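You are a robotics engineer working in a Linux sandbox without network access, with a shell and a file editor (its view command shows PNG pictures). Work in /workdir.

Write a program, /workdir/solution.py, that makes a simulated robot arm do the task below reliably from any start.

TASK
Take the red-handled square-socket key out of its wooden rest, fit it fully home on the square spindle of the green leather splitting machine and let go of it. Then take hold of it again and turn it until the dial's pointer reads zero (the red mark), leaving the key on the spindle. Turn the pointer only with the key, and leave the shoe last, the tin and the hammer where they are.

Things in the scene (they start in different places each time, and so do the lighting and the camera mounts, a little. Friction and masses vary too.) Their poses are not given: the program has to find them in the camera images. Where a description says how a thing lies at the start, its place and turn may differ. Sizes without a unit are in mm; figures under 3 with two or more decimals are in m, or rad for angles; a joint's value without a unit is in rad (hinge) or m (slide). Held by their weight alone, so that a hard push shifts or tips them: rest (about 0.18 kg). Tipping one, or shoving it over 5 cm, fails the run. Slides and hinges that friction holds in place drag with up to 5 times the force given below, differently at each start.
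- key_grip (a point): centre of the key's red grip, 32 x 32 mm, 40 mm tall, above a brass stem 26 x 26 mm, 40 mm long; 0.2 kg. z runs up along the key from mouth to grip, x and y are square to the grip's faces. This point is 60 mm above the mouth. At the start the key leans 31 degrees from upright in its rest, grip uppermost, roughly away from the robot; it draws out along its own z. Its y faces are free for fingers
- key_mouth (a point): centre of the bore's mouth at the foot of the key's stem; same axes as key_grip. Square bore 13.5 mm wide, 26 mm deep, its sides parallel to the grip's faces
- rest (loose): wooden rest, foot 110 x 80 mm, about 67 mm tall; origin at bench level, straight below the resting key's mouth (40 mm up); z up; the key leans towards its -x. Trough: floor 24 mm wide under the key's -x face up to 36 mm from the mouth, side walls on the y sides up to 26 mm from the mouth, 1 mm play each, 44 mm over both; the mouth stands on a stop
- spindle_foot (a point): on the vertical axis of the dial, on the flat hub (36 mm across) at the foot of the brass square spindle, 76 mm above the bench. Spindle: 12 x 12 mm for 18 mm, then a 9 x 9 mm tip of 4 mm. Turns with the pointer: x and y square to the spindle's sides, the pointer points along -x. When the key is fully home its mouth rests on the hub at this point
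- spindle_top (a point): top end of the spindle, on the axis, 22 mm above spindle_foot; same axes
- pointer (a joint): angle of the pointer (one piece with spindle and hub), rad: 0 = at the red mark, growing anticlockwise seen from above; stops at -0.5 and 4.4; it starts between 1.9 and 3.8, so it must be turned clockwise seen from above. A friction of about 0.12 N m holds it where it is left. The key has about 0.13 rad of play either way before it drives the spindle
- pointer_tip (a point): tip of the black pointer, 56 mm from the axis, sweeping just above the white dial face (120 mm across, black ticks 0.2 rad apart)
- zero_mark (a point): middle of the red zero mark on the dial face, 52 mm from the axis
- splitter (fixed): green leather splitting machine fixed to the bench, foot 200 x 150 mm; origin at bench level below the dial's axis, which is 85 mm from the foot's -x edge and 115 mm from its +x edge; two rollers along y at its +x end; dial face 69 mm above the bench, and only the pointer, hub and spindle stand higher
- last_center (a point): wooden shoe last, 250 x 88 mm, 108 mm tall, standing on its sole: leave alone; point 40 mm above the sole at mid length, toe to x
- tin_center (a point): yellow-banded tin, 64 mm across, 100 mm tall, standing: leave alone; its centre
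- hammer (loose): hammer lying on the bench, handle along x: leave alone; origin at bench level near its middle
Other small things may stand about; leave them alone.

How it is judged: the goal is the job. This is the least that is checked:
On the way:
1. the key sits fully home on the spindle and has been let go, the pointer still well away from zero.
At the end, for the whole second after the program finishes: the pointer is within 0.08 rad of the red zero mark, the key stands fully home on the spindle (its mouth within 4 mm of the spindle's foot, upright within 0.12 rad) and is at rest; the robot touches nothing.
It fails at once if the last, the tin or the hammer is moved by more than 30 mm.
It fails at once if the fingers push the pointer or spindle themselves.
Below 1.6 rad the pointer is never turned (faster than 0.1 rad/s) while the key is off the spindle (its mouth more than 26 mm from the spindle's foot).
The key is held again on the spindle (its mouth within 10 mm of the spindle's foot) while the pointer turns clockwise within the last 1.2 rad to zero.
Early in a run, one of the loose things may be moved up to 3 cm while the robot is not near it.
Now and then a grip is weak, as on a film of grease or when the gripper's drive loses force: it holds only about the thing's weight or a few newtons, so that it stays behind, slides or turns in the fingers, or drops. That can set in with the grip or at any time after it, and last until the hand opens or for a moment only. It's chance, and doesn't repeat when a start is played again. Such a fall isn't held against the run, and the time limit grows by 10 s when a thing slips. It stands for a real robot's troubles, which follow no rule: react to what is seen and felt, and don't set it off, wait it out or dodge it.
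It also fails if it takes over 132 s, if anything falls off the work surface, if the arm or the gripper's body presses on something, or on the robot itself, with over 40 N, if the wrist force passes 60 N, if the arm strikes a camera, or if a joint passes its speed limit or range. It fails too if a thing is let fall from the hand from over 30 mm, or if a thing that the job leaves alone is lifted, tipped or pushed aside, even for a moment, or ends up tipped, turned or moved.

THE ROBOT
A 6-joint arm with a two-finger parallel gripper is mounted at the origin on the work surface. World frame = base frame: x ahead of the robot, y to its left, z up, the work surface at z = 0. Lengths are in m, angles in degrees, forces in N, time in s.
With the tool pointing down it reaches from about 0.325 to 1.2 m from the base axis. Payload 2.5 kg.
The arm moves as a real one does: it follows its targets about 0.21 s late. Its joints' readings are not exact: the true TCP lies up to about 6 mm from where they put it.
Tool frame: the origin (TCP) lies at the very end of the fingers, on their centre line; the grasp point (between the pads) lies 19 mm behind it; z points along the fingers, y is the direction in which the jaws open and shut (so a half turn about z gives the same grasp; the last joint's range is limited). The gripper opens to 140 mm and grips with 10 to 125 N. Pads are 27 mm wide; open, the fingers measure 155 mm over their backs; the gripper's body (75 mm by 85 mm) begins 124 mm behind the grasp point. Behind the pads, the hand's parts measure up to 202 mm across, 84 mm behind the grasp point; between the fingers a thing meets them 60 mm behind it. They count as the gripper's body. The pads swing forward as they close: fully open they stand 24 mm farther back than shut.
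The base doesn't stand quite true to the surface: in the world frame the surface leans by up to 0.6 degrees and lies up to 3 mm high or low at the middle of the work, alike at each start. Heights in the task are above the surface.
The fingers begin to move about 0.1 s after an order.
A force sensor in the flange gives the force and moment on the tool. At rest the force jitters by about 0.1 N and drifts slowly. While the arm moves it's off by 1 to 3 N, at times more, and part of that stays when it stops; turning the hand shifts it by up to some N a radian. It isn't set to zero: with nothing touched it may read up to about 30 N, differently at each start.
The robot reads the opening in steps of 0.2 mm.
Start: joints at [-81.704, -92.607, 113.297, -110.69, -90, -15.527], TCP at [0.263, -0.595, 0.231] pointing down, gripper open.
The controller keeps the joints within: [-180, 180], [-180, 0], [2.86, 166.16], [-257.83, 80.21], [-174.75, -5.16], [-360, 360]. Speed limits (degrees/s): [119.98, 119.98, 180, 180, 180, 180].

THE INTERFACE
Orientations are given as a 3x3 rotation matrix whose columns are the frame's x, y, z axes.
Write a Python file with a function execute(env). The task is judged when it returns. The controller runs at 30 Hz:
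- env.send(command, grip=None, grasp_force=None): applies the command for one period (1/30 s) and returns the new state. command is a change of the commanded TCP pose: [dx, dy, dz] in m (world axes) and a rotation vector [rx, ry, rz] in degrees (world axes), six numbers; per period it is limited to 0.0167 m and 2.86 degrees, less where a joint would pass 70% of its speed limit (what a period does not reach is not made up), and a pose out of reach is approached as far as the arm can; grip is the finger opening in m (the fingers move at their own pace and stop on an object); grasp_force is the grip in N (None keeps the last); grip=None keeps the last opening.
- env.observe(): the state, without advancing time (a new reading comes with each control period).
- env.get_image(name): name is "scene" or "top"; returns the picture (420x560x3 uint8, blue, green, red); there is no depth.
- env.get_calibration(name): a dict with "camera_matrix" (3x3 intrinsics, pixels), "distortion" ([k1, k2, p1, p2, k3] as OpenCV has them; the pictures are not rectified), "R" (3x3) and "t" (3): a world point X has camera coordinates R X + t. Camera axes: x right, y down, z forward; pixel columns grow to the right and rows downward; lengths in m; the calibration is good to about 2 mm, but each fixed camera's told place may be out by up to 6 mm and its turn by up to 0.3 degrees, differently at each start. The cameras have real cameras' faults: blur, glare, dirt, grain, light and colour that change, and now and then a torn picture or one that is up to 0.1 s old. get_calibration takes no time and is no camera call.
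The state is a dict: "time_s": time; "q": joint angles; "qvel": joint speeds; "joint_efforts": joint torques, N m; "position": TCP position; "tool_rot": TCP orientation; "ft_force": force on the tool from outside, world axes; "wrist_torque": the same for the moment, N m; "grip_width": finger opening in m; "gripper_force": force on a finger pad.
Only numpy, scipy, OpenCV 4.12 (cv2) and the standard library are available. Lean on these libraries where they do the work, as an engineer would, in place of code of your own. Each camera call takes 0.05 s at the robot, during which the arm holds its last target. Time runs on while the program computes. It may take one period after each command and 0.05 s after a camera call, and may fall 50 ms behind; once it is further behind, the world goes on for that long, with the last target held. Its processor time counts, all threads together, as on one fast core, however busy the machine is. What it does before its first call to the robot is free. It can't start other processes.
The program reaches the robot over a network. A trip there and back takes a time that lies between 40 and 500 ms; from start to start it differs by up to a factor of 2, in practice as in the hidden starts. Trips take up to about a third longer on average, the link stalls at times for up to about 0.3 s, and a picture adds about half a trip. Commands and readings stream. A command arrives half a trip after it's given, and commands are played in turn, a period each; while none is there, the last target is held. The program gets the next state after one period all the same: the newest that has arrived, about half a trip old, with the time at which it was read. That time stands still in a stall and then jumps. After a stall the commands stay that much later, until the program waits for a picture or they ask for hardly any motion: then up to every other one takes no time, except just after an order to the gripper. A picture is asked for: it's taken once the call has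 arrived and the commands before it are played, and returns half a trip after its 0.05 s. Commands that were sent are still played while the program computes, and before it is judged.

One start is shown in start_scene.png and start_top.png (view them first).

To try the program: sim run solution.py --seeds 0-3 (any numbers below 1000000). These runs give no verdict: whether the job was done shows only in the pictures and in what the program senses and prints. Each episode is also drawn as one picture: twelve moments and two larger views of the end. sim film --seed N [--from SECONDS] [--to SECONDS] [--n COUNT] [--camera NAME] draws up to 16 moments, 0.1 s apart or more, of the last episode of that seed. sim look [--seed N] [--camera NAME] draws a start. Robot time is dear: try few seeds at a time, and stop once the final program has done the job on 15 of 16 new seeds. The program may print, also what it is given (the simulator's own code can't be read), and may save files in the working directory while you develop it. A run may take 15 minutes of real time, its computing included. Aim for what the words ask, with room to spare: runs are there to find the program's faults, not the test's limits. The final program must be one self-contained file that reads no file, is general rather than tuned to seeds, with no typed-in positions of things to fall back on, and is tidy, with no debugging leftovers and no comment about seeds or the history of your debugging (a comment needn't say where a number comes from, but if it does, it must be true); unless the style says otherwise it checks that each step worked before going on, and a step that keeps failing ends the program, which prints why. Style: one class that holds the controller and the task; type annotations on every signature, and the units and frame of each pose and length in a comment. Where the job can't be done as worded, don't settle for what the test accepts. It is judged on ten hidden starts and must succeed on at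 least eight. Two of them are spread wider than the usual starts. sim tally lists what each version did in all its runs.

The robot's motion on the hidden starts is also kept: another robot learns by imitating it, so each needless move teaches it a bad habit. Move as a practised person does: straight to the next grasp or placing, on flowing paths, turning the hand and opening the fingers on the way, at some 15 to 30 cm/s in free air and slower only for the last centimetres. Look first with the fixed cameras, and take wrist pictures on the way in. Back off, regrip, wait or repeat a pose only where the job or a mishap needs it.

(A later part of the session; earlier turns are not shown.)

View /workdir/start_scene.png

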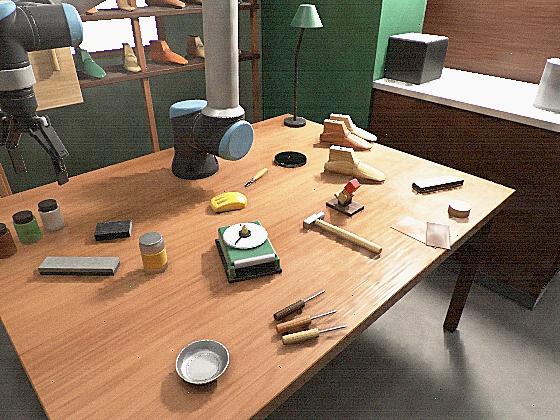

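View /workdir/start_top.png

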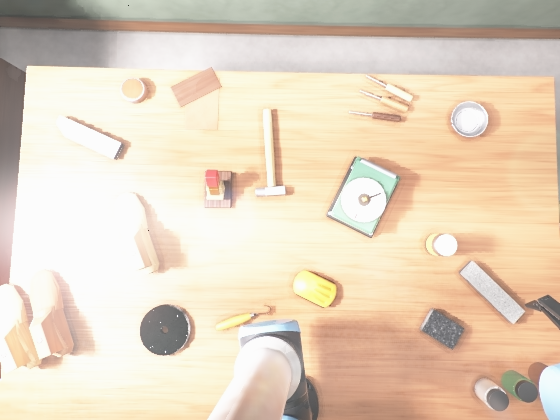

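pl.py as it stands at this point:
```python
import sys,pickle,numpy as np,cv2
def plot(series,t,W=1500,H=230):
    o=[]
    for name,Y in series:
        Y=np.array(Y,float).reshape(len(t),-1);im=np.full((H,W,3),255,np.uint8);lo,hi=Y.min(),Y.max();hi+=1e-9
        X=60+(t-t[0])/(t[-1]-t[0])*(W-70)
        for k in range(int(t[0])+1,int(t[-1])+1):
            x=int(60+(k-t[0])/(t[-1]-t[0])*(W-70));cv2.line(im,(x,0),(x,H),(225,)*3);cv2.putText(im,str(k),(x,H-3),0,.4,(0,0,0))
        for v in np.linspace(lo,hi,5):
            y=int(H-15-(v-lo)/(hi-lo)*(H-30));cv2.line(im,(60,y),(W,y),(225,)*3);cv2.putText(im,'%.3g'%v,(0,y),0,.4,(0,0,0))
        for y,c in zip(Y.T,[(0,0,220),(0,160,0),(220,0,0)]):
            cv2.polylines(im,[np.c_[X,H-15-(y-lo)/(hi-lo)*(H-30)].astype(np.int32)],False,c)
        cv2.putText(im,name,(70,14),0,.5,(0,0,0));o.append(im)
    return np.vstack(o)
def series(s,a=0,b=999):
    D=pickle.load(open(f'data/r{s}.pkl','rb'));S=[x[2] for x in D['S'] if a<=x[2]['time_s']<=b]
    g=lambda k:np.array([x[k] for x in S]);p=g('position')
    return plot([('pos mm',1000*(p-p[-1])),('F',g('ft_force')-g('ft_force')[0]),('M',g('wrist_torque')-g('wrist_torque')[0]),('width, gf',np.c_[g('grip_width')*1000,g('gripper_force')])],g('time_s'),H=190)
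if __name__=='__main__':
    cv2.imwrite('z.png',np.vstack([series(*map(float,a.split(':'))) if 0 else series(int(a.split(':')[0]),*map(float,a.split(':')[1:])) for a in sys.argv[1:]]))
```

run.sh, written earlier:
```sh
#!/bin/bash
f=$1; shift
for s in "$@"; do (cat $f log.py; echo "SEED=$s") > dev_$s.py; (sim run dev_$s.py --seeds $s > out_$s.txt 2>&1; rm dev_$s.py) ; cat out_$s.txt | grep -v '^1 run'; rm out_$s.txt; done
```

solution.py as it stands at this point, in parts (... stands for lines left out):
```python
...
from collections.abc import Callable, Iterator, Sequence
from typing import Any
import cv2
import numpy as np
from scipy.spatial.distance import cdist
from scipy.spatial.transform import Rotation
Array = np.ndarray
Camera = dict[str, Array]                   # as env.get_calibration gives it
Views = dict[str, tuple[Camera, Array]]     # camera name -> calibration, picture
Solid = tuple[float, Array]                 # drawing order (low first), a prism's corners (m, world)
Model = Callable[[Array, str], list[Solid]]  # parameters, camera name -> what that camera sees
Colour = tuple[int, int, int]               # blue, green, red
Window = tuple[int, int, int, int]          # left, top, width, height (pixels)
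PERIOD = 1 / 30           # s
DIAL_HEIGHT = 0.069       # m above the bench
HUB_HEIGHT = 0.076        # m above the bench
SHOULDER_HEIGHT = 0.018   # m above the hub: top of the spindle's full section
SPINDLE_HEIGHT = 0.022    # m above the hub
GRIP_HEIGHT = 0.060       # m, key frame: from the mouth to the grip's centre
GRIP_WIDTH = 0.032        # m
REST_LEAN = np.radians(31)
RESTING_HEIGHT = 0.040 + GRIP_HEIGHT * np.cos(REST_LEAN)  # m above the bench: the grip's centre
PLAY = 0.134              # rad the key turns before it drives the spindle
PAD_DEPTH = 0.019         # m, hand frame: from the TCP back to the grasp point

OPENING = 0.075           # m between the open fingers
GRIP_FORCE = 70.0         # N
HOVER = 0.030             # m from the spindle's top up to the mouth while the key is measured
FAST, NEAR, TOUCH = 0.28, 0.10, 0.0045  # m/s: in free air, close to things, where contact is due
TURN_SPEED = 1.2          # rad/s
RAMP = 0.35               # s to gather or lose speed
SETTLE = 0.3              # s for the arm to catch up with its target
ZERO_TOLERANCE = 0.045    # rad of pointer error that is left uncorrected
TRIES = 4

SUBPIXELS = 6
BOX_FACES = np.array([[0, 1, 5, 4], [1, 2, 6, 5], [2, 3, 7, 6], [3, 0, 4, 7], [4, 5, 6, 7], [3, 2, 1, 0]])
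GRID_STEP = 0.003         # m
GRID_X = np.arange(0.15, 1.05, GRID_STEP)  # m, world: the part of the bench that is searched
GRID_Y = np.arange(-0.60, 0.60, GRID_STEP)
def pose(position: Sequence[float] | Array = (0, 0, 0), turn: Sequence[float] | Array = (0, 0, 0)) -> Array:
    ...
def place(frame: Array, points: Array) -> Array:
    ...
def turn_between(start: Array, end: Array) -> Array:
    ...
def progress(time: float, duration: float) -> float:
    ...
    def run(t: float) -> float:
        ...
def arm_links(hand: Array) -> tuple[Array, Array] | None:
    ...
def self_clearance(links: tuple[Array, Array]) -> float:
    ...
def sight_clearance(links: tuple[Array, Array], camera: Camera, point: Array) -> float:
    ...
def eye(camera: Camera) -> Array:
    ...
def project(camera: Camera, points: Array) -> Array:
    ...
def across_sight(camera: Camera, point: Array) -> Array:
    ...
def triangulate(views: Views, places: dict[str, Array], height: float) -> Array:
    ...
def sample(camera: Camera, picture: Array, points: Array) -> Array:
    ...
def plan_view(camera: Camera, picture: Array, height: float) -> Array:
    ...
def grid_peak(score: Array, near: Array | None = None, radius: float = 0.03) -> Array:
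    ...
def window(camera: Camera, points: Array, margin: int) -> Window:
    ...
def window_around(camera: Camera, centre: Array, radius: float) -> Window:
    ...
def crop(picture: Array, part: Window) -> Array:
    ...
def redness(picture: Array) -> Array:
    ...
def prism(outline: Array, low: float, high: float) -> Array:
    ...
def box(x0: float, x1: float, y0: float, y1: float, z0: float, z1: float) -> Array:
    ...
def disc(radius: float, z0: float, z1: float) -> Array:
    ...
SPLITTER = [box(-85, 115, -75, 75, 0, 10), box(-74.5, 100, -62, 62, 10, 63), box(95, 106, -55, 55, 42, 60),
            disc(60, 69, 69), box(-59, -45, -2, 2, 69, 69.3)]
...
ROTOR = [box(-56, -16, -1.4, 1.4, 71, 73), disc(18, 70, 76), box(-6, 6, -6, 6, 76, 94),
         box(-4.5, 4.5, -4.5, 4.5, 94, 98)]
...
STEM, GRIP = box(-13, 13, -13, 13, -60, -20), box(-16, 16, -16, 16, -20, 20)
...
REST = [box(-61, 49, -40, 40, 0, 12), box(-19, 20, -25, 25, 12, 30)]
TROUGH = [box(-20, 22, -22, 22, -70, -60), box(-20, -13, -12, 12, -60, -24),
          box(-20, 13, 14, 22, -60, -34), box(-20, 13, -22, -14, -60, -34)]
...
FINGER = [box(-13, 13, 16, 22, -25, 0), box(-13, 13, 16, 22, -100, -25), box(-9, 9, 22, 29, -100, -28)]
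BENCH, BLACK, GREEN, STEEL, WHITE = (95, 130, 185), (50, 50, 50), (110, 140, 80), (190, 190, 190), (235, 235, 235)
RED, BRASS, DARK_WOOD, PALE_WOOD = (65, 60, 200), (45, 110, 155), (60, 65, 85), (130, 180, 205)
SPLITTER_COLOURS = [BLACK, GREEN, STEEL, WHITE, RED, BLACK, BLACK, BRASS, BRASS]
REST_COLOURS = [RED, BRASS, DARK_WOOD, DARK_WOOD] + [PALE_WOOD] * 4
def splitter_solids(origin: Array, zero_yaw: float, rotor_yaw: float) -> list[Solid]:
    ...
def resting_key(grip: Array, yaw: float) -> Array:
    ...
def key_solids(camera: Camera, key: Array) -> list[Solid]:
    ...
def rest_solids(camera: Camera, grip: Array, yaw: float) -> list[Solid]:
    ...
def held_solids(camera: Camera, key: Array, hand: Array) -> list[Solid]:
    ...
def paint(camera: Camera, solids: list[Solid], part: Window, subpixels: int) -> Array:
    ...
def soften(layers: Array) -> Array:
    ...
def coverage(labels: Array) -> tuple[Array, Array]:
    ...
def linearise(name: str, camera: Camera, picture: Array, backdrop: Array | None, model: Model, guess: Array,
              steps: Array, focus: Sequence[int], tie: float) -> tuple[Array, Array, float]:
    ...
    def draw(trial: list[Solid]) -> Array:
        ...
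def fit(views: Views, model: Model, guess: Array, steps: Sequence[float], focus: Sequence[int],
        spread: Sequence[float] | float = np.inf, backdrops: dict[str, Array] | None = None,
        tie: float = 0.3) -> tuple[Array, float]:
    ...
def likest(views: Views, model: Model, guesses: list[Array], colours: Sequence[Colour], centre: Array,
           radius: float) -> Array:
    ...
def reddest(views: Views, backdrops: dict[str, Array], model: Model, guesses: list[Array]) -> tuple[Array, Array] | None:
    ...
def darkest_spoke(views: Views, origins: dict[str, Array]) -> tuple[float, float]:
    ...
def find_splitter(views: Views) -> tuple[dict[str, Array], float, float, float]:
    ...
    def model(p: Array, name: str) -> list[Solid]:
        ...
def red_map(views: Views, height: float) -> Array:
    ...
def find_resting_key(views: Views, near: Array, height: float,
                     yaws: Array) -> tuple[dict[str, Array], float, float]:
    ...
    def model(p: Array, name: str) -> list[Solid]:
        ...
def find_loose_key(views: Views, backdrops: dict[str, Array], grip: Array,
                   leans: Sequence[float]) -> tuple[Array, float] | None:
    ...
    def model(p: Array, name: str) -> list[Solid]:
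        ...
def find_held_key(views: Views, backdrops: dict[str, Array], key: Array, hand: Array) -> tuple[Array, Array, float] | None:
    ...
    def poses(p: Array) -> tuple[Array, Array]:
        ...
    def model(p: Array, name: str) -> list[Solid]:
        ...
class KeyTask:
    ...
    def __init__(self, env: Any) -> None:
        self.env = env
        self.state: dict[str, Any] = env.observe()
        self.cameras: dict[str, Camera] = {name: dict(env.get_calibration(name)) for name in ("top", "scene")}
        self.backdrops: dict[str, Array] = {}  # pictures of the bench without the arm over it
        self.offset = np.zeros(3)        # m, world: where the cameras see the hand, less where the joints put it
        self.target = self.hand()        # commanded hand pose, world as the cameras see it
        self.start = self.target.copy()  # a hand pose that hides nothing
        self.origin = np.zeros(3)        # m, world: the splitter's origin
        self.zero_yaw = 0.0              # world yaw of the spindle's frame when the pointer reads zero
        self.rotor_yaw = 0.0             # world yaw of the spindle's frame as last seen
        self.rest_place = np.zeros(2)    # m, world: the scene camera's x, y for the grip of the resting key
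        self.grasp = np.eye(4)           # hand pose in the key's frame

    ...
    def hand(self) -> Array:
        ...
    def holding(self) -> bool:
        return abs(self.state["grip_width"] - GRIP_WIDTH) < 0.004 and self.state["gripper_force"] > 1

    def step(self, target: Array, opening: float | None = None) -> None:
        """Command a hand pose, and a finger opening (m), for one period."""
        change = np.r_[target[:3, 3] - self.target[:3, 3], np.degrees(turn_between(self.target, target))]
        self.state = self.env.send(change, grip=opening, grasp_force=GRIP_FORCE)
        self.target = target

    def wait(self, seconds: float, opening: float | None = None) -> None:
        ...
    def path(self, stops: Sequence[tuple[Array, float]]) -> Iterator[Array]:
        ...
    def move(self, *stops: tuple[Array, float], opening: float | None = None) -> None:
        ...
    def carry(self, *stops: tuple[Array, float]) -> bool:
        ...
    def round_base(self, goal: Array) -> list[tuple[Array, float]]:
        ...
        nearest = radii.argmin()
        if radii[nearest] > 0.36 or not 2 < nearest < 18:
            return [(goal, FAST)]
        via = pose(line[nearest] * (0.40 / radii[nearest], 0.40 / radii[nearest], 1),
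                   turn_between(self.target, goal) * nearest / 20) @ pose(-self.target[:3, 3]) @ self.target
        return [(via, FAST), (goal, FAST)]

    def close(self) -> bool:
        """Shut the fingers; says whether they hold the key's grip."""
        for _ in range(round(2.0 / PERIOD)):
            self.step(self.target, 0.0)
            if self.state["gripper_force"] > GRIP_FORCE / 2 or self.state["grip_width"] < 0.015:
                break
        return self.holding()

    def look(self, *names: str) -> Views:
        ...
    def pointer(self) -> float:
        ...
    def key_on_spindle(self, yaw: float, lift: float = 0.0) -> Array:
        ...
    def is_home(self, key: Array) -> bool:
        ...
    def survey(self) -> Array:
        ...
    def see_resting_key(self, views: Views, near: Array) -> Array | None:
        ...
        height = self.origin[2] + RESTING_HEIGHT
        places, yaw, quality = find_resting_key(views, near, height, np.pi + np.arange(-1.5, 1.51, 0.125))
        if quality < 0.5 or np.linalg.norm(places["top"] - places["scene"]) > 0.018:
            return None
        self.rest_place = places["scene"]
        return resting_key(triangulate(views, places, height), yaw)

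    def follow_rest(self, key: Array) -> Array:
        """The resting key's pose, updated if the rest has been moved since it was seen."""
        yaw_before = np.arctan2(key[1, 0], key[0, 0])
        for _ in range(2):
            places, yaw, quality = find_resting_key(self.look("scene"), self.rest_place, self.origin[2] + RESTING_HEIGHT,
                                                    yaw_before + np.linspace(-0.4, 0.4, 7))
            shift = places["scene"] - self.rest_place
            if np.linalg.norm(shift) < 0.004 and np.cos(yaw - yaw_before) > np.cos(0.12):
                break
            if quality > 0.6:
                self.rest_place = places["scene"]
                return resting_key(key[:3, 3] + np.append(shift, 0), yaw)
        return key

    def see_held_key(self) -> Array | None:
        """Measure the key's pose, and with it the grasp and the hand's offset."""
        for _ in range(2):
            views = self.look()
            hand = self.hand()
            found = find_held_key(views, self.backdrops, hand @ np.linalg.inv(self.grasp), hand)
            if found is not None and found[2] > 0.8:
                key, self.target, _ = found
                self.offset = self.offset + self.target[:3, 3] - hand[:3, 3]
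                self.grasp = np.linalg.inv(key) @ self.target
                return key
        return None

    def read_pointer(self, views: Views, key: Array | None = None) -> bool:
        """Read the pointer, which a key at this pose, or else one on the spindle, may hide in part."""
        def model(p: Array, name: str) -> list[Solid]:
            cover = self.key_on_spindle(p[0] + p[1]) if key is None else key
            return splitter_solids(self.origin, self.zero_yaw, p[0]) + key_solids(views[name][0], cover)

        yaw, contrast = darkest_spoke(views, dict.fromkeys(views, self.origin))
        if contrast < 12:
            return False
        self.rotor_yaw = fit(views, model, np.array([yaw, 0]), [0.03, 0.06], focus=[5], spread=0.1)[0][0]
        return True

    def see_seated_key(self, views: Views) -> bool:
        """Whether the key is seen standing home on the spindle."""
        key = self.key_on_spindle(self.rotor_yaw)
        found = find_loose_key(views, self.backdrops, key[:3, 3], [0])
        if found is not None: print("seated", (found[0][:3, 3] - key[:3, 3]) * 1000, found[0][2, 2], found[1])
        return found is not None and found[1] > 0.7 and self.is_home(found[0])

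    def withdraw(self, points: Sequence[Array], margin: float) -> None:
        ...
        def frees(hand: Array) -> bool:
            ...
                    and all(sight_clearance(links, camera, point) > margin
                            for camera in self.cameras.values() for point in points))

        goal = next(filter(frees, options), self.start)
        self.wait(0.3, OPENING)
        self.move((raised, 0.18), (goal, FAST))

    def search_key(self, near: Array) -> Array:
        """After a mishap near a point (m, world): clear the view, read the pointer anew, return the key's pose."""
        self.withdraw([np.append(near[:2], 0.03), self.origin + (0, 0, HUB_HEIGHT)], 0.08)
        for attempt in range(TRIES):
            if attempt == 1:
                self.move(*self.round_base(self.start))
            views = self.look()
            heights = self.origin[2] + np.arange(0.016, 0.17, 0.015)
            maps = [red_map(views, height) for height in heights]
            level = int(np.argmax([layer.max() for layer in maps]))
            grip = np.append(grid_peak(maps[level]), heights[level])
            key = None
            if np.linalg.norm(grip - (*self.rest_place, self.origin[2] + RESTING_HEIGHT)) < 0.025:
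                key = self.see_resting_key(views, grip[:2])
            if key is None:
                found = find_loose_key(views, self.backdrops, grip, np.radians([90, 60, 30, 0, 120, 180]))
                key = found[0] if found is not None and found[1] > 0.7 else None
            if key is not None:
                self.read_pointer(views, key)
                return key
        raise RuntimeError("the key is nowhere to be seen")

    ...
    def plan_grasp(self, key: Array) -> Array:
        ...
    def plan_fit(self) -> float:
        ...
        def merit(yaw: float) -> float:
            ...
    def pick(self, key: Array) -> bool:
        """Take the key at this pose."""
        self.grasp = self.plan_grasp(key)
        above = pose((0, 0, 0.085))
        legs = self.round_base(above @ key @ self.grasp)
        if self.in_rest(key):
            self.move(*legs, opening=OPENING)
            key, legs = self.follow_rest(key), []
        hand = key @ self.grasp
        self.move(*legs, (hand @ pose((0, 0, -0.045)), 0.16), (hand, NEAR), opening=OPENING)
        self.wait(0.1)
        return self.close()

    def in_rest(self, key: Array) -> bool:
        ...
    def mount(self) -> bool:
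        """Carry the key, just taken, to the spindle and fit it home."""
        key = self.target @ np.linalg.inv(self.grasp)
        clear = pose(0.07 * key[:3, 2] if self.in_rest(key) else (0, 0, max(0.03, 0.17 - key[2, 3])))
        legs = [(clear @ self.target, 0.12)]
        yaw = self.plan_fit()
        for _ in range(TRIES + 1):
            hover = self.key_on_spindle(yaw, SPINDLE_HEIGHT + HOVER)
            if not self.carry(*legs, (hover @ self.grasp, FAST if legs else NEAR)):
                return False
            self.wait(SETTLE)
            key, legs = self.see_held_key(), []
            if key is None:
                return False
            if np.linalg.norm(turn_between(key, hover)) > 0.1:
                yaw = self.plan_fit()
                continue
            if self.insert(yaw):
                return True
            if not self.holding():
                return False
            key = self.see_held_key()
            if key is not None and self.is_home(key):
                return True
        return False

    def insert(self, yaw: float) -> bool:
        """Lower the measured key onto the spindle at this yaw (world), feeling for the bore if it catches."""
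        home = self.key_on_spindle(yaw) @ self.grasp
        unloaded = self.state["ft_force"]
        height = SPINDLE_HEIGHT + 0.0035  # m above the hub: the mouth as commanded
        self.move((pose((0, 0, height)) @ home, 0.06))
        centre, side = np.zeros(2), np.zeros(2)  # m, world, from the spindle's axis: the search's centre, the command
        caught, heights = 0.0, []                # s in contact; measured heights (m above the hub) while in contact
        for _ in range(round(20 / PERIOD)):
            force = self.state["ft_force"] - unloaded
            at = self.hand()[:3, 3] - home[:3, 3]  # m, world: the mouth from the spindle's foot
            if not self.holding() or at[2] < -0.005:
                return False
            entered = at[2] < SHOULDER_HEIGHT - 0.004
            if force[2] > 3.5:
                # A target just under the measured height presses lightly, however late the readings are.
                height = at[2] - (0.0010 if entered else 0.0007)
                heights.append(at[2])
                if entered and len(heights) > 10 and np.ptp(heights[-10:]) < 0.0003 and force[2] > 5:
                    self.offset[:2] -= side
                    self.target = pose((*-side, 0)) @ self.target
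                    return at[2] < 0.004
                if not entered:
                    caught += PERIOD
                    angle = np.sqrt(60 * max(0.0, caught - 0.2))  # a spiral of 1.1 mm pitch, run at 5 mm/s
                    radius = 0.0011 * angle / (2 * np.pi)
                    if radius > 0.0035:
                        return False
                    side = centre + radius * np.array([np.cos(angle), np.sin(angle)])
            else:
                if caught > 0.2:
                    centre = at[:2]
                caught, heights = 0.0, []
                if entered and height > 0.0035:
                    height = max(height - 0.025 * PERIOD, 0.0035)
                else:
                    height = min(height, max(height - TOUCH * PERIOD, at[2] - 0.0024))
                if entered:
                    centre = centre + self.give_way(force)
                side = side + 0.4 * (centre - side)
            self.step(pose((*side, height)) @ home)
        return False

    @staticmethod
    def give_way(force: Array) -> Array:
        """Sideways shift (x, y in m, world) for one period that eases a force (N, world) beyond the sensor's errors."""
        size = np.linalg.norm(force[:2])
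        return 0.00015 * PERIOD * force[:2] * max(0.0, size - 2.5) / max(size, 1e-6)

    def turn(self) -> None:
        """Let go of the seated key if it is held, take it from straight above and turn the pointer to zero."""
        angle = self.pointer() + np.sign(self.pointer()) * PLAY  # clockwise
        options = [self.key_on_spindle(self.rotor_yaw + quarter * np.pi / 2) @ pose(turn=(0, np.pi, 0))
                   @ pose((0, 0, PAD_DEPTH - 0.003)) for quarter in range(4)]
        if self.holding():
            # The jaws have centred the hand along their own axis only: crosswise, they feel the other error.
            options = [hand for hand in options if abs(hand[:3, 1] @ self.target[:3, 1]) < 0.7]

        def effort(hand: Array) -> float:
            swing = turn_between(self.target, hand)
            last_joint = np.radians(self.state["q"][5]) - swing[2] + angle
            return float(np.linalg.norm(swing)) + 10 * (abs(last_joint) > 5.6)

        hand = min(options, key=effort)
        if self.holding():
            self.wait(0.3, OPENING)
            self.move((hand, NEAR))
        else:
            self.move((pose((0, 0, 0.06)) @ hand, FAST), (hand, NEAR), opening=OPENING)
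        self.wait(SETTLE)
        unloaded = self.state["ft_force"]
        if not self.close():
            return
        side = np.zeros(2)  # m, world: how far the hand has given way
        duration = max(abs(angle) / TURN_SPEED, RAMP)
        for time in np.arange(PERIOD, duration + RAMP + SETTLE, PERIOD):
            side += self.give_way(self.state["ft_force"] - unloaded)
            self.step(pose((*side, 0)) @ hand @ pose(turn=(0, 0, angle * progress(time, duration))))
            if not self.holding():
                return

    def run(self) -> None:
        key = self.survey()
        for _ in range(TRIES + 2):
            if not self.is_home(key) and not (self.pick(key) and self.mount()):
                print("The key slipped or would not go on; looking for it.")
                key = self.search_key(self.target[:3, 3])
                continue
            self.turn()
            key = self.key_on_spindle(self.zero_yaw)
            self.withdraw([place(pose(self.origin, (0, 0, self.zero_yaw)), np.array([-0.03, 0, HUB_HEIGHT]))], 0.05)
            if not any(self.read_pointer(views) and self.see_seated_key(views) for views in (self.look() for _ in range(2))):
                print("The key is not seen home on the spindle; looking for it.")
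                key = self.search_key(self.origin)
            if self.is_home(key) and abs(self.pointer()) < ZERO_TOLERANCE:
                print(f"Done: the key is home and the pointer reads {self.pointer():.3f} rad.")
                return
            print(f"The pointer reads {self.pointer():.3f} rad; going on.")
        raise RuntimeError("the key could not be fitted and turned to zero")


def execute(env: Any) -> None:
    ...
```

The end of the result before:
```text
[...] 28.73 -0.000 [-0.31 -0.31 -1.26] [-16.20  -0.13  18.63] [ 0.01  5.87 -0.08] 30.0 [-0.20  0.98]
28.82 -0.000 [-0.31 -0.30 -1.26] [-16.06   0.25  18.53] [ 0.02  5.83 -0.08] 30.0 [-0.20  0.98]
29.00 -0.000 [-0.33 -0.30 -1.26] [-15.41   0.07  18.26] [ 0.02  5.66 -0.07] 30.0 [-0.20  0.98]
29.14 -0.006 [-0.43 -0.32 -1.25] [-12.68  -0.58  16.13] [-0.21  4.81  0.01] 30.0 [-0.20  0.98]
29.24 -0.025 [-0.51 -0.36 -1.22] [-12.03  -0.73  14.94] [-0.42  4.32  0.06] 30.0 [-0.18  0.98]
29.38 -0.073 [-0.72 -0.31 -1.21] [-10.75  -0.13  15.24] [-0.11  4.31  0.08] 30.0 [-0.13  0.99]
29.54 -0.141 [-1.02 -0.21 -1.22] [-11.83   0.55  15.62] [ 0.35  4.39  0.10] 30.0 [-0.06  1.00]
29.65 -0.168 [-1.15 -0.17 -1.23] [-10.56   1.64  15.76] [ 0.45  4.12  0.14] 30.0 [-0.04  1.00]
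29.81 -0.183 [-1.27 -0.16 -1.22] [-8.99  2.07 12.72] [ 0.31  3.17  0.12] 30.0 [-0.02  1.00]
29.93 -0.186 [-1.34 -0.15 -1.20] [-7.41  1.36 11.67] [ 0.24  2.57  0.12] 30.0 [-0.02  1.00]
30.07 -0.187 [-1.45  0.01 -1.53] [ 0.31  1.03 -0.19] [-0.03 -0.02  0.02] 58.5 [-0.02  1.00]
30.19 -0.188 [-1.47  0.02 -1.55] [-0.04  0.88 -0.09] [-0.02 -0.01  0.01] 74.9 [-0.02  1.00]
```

```bash
cd /workdir; python3 - <<'E'
s=open('solution.py').read()
def rep(a,b):
    global s
    assert a in s,a
    s=s.replace(a,b)
def cut(a,b,new):
    global s
    i=s.index(a);j=s.index(b,i);s=s[:i]+new+s[j:]
rep("GRIP_FORCE = 70.0         # N","SOFT_GRIP, FIRM_GRIP = 10.0, 90.0  # N")
rep("0.28, 0.10, 0.0045","0.28, 0.10, 0.004")
rep("at[2] - 0.0024","at[2] - 0.0021")
rep("grasp_force=GRIP_FORCE","grasp_force=self.grip_force")
rep("        self.grasp = np.eye(4) ","        self.grip_force = SOFT_GRIP      # N\n        self.unloaded = np.zeros(3)      # N, world: the force reading with nothing touched\n        self.backlash = PLAY + 0.07      # rad the hand turns, play and wind-up, before the pointer does\n        self.grasp = np.eye(4) ")
cut("    def close(self)","    def look(",'''    def unstrained(self) -> Array:
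        """Where (m, world) the hand would be free of the force that it feels."""
        return self.hand()[:3, 3] + 2e-5 * (self.state["ft_force"] - self.unloaded)

    def close(self) -> bool:
        """Shut the fingers softly, giving way to the one that touches first, then grip; says whether they hold the key."""
        self.grip_force, held = SOFT_GRIP, 0
        for time in np.arange(0, 4, PERIOD):
            target = self.target.copy()
            if self.state["grip_width"] > 0.050:
                self.unloaded = self.state["ft_force"]
            elif self.state["gripper_force"] > 0.5:
                target[:3, 3] += 0.3 * (self.unstrained() - target[:3, 3])
            self.step(target, max(0.0, 0.054 - 0.045 * time))
            held = held + 1 if self.holding() else 0
            if held >= 3 or self.state["grip_width"] < 0.020:
                break
        if held < 3:
            return False
        for self.grip_force in np.linspace(SOFT_GRIP, FIRM_GRIP, 6):
            self.step(self.target, 0.0)
        return True

''')
rep("abs(self.state[\"grip_width\"] - GRIP_WIDTH) < 0.004","abs(self.state[\"grip_width\"] - GRIP_WIDTH + 0.001) < 0.003")
rep("        self.wait(0.1)\n        return self.close()","        return self.close()")
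rep("np.sign(self.pointer()) * PLAY ","np.sign(self.pointer()) * self.backlash ")
cut("        self.wait(SETTLE)\n        unloaded = self","    def run(self)",'''        if not self.close():
            return False
        # A hand that grips off its axis has to circle as it turns. The circle, in complex x + iy (m, world)
        # from the first place, is fitted as it goes, so that the late readings do not hold the hand back.
        hand, shift = self.target, np.zeros(3)
        moments, sums = np.zeros((2, 2), complex), np.zeros(2, complex)
        duration = max(abs(angle) / TURN_SPEED, RAMP)
        for time in np.arange(PERIOD, duration + RAMP + SETTLE, PERIOD):
            if not self.holding():
                return False
            free = self.unstrained() - hand[:3, 3]
            terms = np.array([1, complex(*(self.hand()[:3, 0] @ hand[:3, :2])).conjugate()])
            moments = 0.96 * moments + np.outer(terms.conj(), terms)
            sums = 0.96 * sums + terms.conj() * complex(*free[:2])
            centre, radius = np.linalg.solve(moments + np.diag([0, 0.7]), sums)
            turned = angle * progress(time, duration)
            aim = centre + radius * np.exp(-1j * turned)
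            shift += 0.3 * (np.array([aim.real, aim.imag, free[2] - 5e-5]) - shift)
            self.step(pose(shift) @ hand @ pose(turn=(0, 0, turned)))
        return True

''')
rep("    def turn(self) -> None:","    def turn(self) -> bool:")
rep("            self.turn()\n","            way = np.sign(self.pointer())\n            turned = self.turn()\n")
rep("""            print(f"The pointer reads""","""            if turned and abs(self.pointer()) < 0.2:
                self.backlash = float(np.clip(self.backlash + way * self.pointer(), PLAY, PLAY + 0.2))
            print(f"The pointer reads""")
rep("        if found is not None: print(\"seated\", (found[0][:3, 3] - key[:3, 3]) * 1000, found[0][2, 2], found[1])\n","")
open('solution.py','w').write(s)
E
cat >> log.py <<'E'
np.set_printoptions(suppress=True,linewidth=200,precision=2)
import copy as _cp
def _wrap(name):
    f=getattr(KeyTask,name)
    def g(self,*a,**k):
        i0,j0=len(self.env.S),len(self.env.I);pre={x:_cp.deepcopy(v) for x,v in vars(self).items() if x not in('env','backdrops')}
        e=dict(name=name,i0=i0,j0=j0,pre=pre,a=[x for x in a if not isinstance(x,dict)]);NOTES.setdefault('ev',[]).append(e)
        r=f(self,*a,**k)
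        e.update(i1=len(self.env.S),j1=len(self.env.I),r=r,post={x:_cp.deepcopy(v) for x,v in vars(self).items() if x not in('env','backdrops')})
        return r
    setattr(KeyTask,name,g)
for _n in('survey','follow_rest','see_held_key','insert','turn','close','read_pointer','see_seated_key','search_key','pick','withdraw'):
    if hasattr(KeyTask,_n):_wrap(_n)
E
./run.sh solution.py 1 12 0 8; python3 pl.py 1:11:30 12:12:32; mv z.png z2.png; python3 pl.py 0:10:31 8:8:30
```

View /workdir/z2.png

View /workdir/z.png

```text
seed 1: ran (31.06 s, 1.3 s of it while the program computed)
  peaks (forces smoothed over 0.04 s; joint_speed as a share of its limit): {'wrist_N': 24.18, 'joint_speed': 0.41}
  printed:
    Done: the key is home and the pointer reads 0.015 rad.
seed 1 drawn, picture: /workdir/pics/film_15_1.png
seed 12: ran (44.67 s, 1.47 s of it while the program computed)
  peaks (forces smoothed over 0.04 s; joint_speed as a share of its limit): {'wrist_N': 33.85, 'joint_speed': 0.43}
  printed:
    The pointer reads 0.060 rad; going on.
    Done: the key is home and the pointer reads -0.032 rad.
seed 12 drawn, picture: /workdir/pics/film_16_12.png
seed 0: ran (29.15 s, 1.28 s of it while the program computed)
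  peaks (forces smoothed over 0.04 s; joint_speed as a share of its limit): {'wrist_N': 33.08, 'joint_speed': 0.62}
  printed:
    Done: the key is home and the pointer reads 0.008 rad.
seed 0 drawn, picture: /workdir/pics/film_17_0.png
seed 8: ran (94.56 s, 2.26 s of it while the program computed)
  peaks (forces smoothed over 0.04 s; joint_speed as a share of its limit): {'wrist_N': 34.05, 'joint_speed': 0.41}
  printed:
    The pointer reads 0.069 rad; going on.
    The pointer reads -0.101 rad; going on.
    The pointer reads -0.099 rad; going on.
    The pointer reads 0.113 rad; going on.
    The pointer reads 0.112 rad; going on.
    The pointer reads 0.111 rad; going on.
    Stopped: the key could not be fitted and turned to zero.
seed 8 drawn, picture: /workdir/pics/film_18_8.png
```

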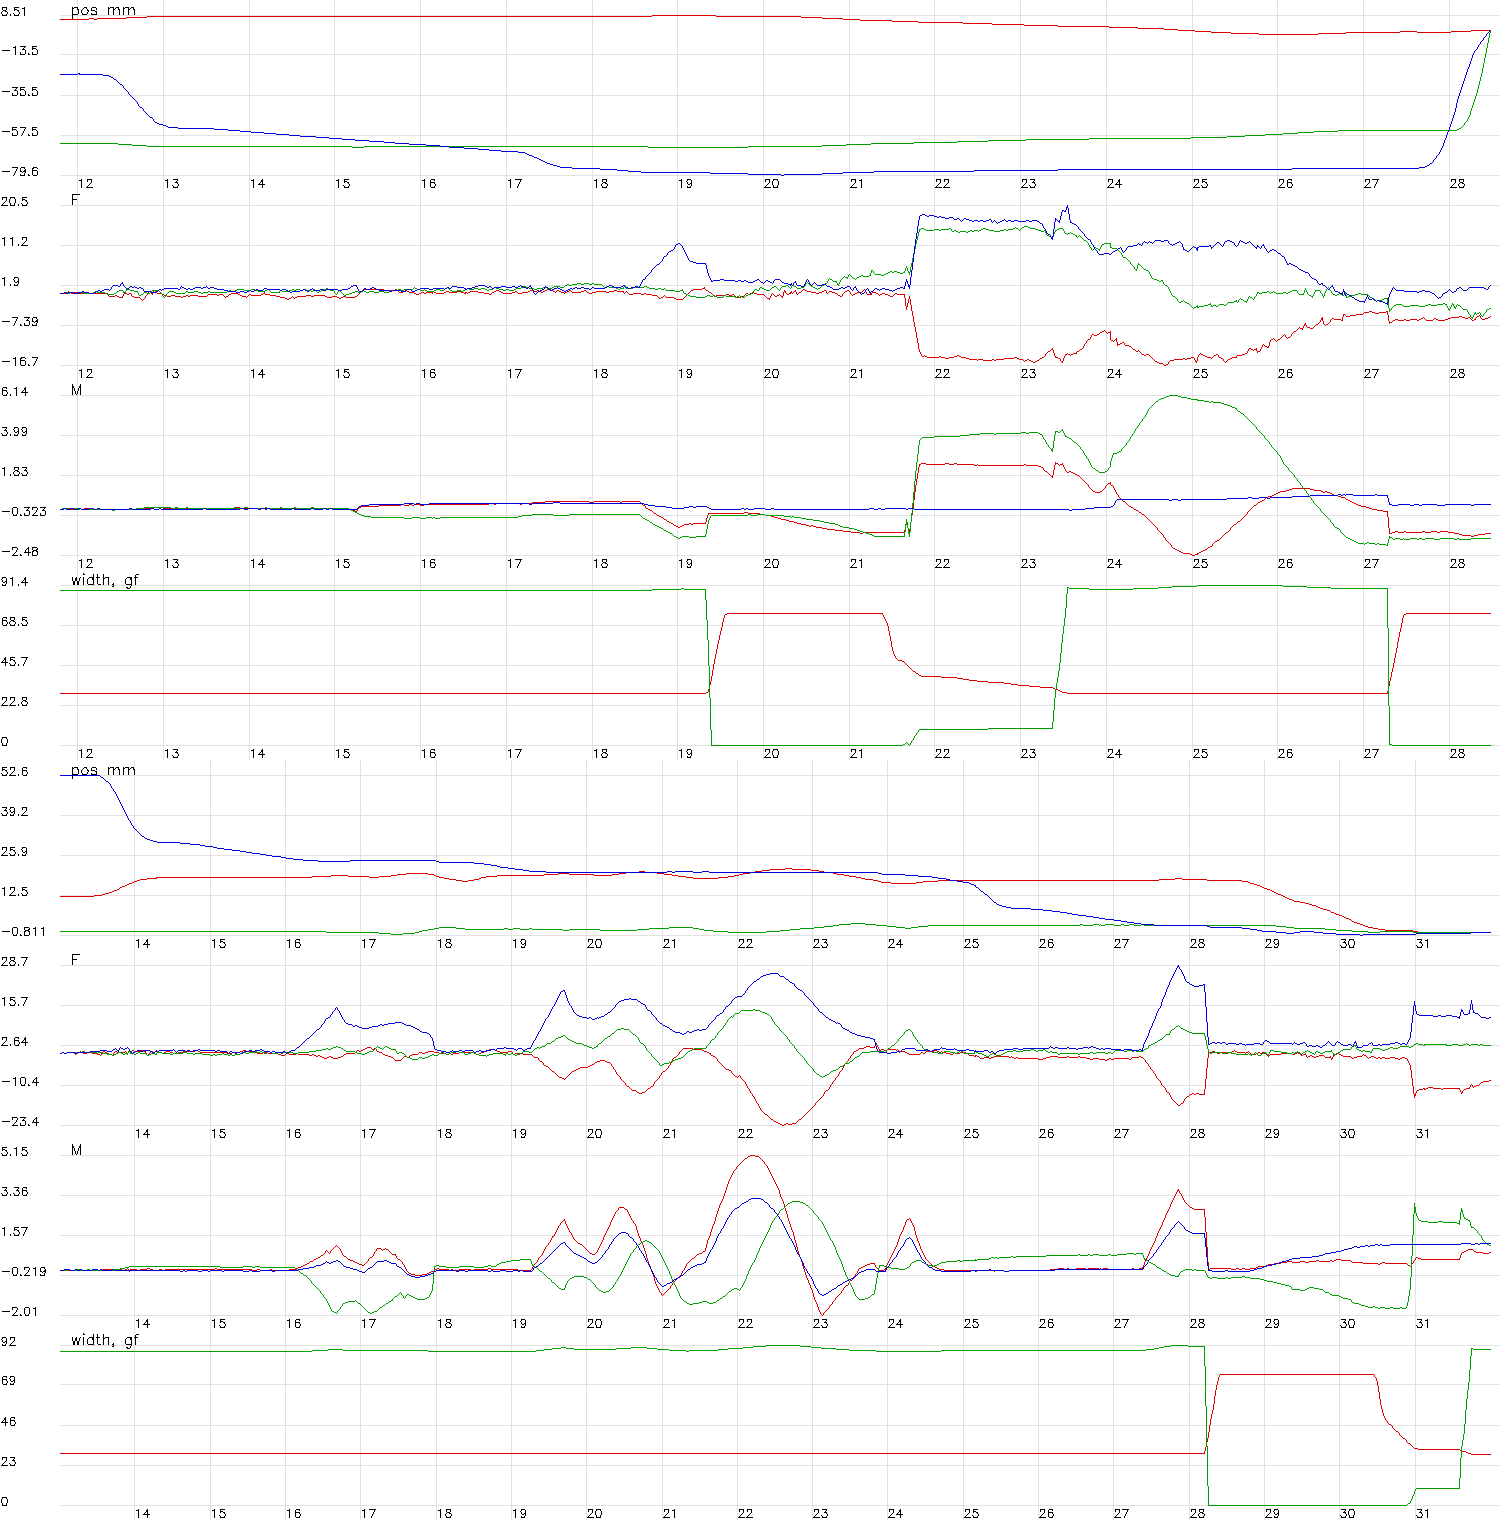

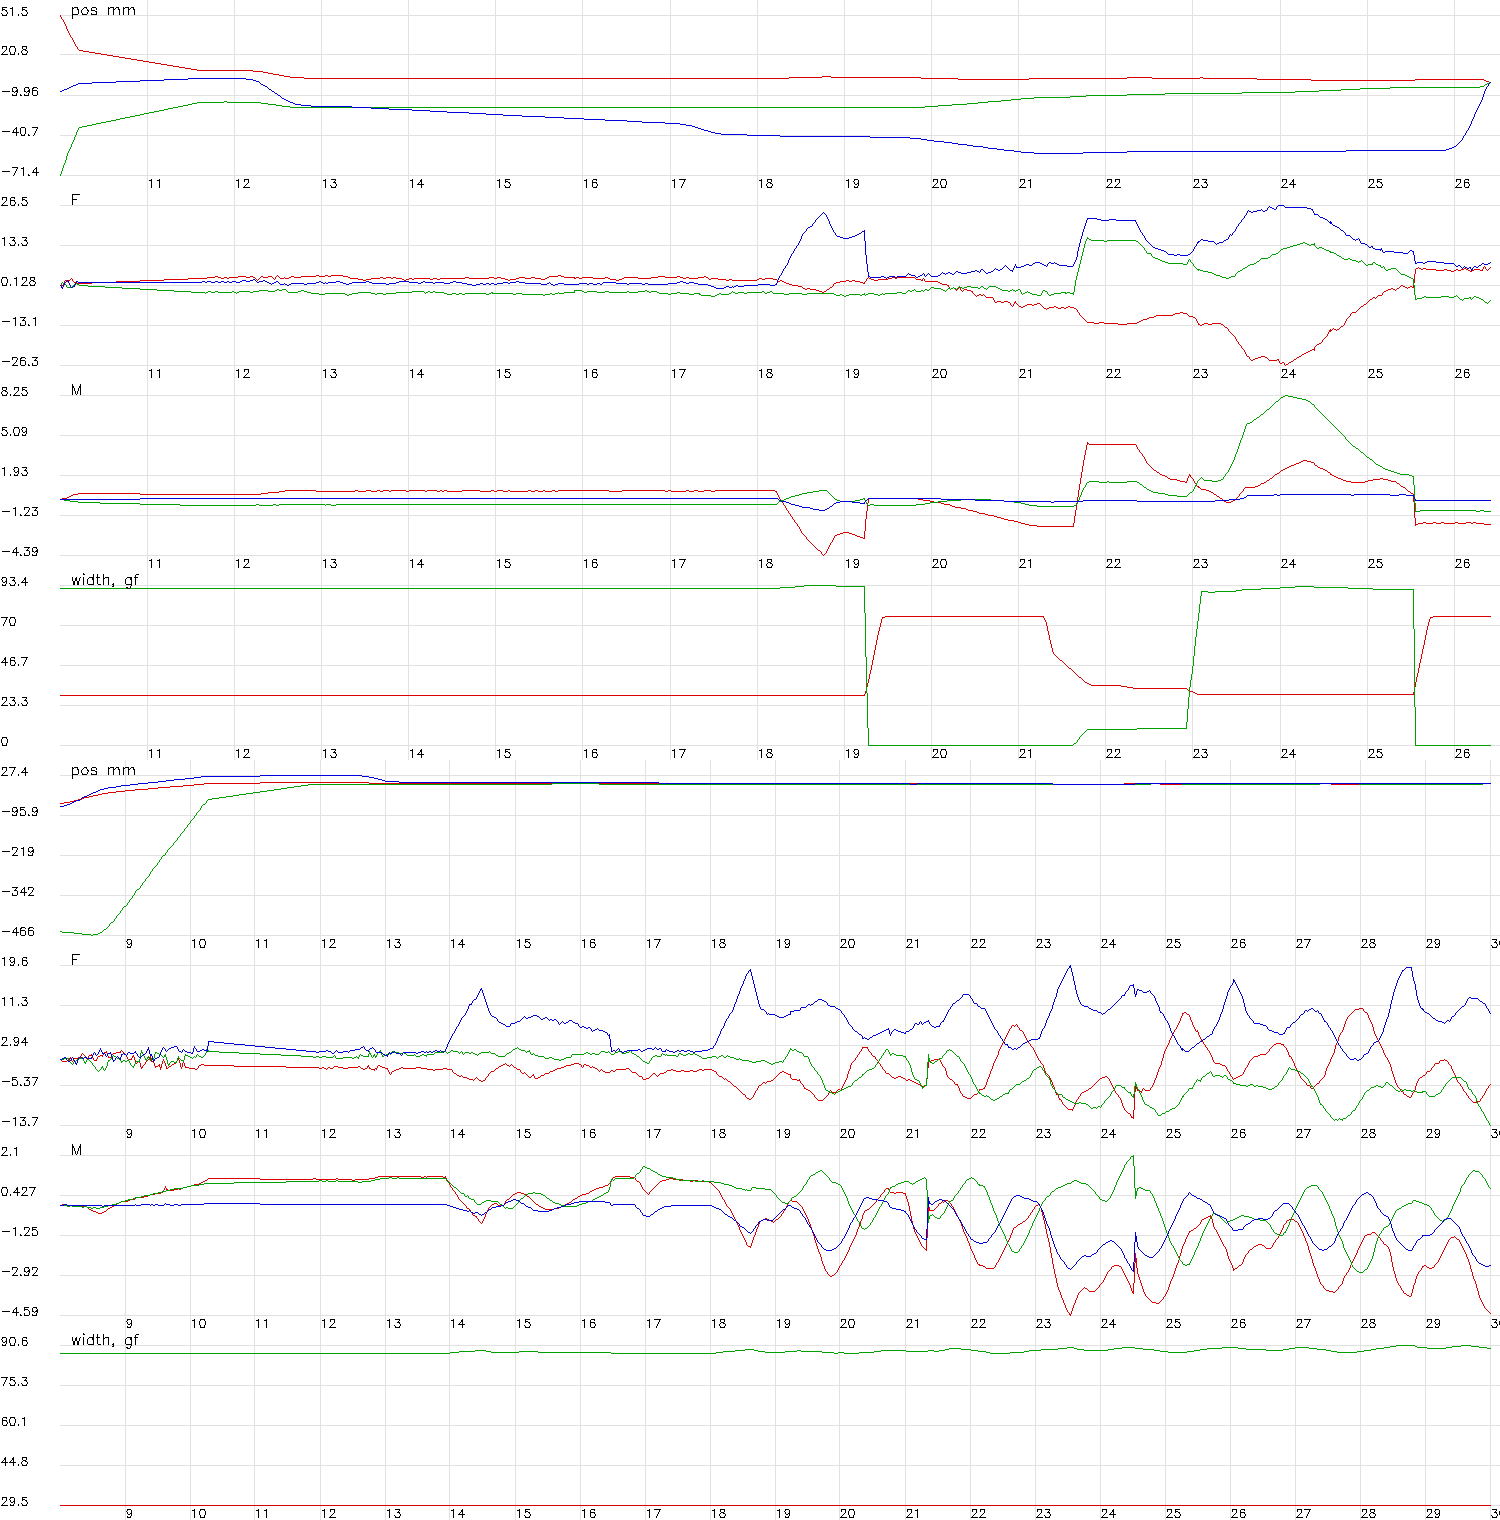

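```bash
cd /workdir; cat > a2.py <<'E'
import solution as S
from solution import *
import pickle,sys
np.set_printoptions(suppress=True,linewidth=200,precision=1,floatmode='fixed',sign=' ')
pre=lambda n,im:cv2.GaussianBlur(im,(0,0),.6) if n=='scene' else im
def outline(cam,im,solids,P,r=.06,Z=9):
    w=window_around(cam,P,r);z=cv2.resize(crop(im,w).astype('uint8'),None,fx=Z,fy=Z,interpolation=cv2.INTER_CUBIC)
    L=paint(cam,solids,w,Z);e=(L!=np.roll(L,1,0))|(L!=np.roll(L,1,1));z[e]=(255,255,0);return cv2.resize(z,(450,450))
def H(st):
    T=pose(st['position']);T[:3,:3]=st['tool_rot'];return T
if __name__=='__main__':
 o=[]
 for s in map(int,sys.argv[1:]):
  D=pickle.load(open(f'data/r{s}.pkl','rb'));ev=D['N']['ev'];print('seed',s,'origin',ev[0]['post']['origin']*1000)
  for e in ev:
    if 'post' not in e: continue
    P=e['post']
    if e['name']=='see_held_key':
        K=e['r']
        if K is None: print(' none');continue
        g0,g1=e['pre']['grasp'],P['grasp']
        print(' held: offset',P['offset']*1000,'grasp d',(g1-g0)[:3,3]*1000,'pitch %.3f'%turn_between(g0,g1)[1],'npic',e['j1']-e['j0'],'lean az %.0f'%np.degrees(np.arctan2(*-P['target'][1::-1,2])))
        if len(o)<2*(sys.argv.index(str(s))):
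          for n,im,*_ in D['I'][e['j1']-2:e['j1']]:
            c=P['cameras'][n];o.append(outline(c,im,held_solids(c,K,P['target'])+splitter_solids(P['origin'],P['zero_yaw'],P['rotor_yaw'])[3:4]+[(-5,x) for _,x in splitter_solids(P['origin'],P['zero_yaw'],P['rotor_yaw'])[5:]],K[:3,3]-(0,0,.04),.07 if n=='top' else .09))
    if e['name']=='insert':
        Q=e['pre'];Kh=pose(Q['origin']+(0,0,.136),(0,0,e['a'][0]));home=Kh@Q['grasp'];St=[x[2] for x in D['S'][e['i0']:e['i1']]];f0=St[0]['ft_force']
        at=np.array([x['position']+Q['offset']-home[:3,3] for x in St])*1000;F=np.array([x['ft_force']-f0 for x in St]);m=(at[:,2]<12)&(at[:,2]>4)
        c=np.flatnonzero((F[:,2]>3));c2=np.flatnonzero((F[:,2]>3)&(at[:,2]<5))
        print(' insert',e['r'],'%.1fs'%(len(St)/30),'first contact',at[c[0],2].round(1) if len(c) else None,'hub',at[c2[0],2].round(1) if len(c2) else None,'side(key xy)',(at[m].mean(0)@Kh[:3,:3])[:2] if m.any() else None,'F',(F[m].mean(0)@Kh[:3,:3]) if m.any() else None,'hand side x %+d'%np.sign(Q['grasp'][0,3]*-1))
    if e['name']=='turn':
        St=[x[2] for x in D['S'][e['i0']:e['i1']]];St=[x for x in St if x['gripper_force']>50 and abs(x['tool_rot'][2,2])>.99]
        if len(St)>50:
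          z=np.array([complex(*x['tool_rot'][:2,0]) for x in St]);p=np.array([complex(*x['position'][:2]) for x in St]);cr=np.linalg.lstsq(np.c_[z*0+1,z],p,rcond=None)[0]
          print(' turn: tool-frame circle %.1f %.1f'%(cr[1].real*1000,-cr[1].imag*1000),'centre err',np.array([cr[0].real,cr[0].imag])*1000+(P['offset']-P['origin'])[:2]*1000)
 while len(o)%4:o.append(o[0]*0)
 cv2.imwrite('z.png',np.vstack([np.hstack(o[i:i+4]) for i in range(0,len(o),4)]))
E
python3 a2.py 1 12 0 8
```

View /workdir/z.png

```text
seed 1 origin [ 538.2 -114.2   -1.3]
 held: offset [-7.3  6.4  1.7] grasp d [ 7.6 -0.0 -2.2] pitch 0.028 npic 2 lean az 143
 insert True 7.2s first contact 1.6 hub 1.6 side(key xy) [-0.1 -0.1] F [ 0.4 -1.3  0.9] hand side x +1
 turn: tool-frame circle -0.2 2.5 centre err [-4.4  4.7]
seed 12 origin [ 585.1 -264.5   -1.5]
 held: offset [-0.3  0.4  1.1] grasp d [-5.8  0.0  4.7] pitch 0.053 npic 2 lean az -173
 insert True 14.8s first contact 19.8 hub -1.8 side(key xy) [ 0.8 -2.1] F [ 1.2  0.2  0.5] hand side x +1
 turn: tool-frame circle 0.2 -0.8 centre err [-1.5 -0.1]
seed 0 origin [ 447.6  206.9    2.6]
 held: offset [ 5.9  7.3  5.5] grasp d [  2.7   0.0  10.2] pitch 0.084 npic 2 lean az 94
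 insert True 7.2s first contact 2.8 hub 2.8 side(key xy) [ 0.0 -0.0] F [-0.7  0.1 -0.8] hand side x +1
 turn: tool-frame circle -0.7 2.4 centre err [ 1.3  5.2]
seed 8 origin [574.5 171.6  -0.9]
 held: offset [ 2.1 -0.9  0.5] grasp d [ 0.0  0.0  4.5] pitch 0.056 npic 2 lean az 138
 insert False 20.7s first contact 24.5 hub None side(key xy) None F None hand side x +1
 held: offset [ 3.6  0.9 -0.7] grasp d [-2.1  0.0  2.5] pitch -0.004 npic 2 lean az 138
 held: offset [ 3.4 -0.4  0.8] grasp d [-0.7  0.0  0.5] pitch 0.018 npic 2 lean az 138
 insert True 13.6s first contact 18.2 hub 0.7 side(key xy) [ 1.7  1.6] F [-0.6  0.5  0.6] hand side x +1
 turn: tool-frame circle -2.0 1.8 centre err [-0.3  3.8]
```

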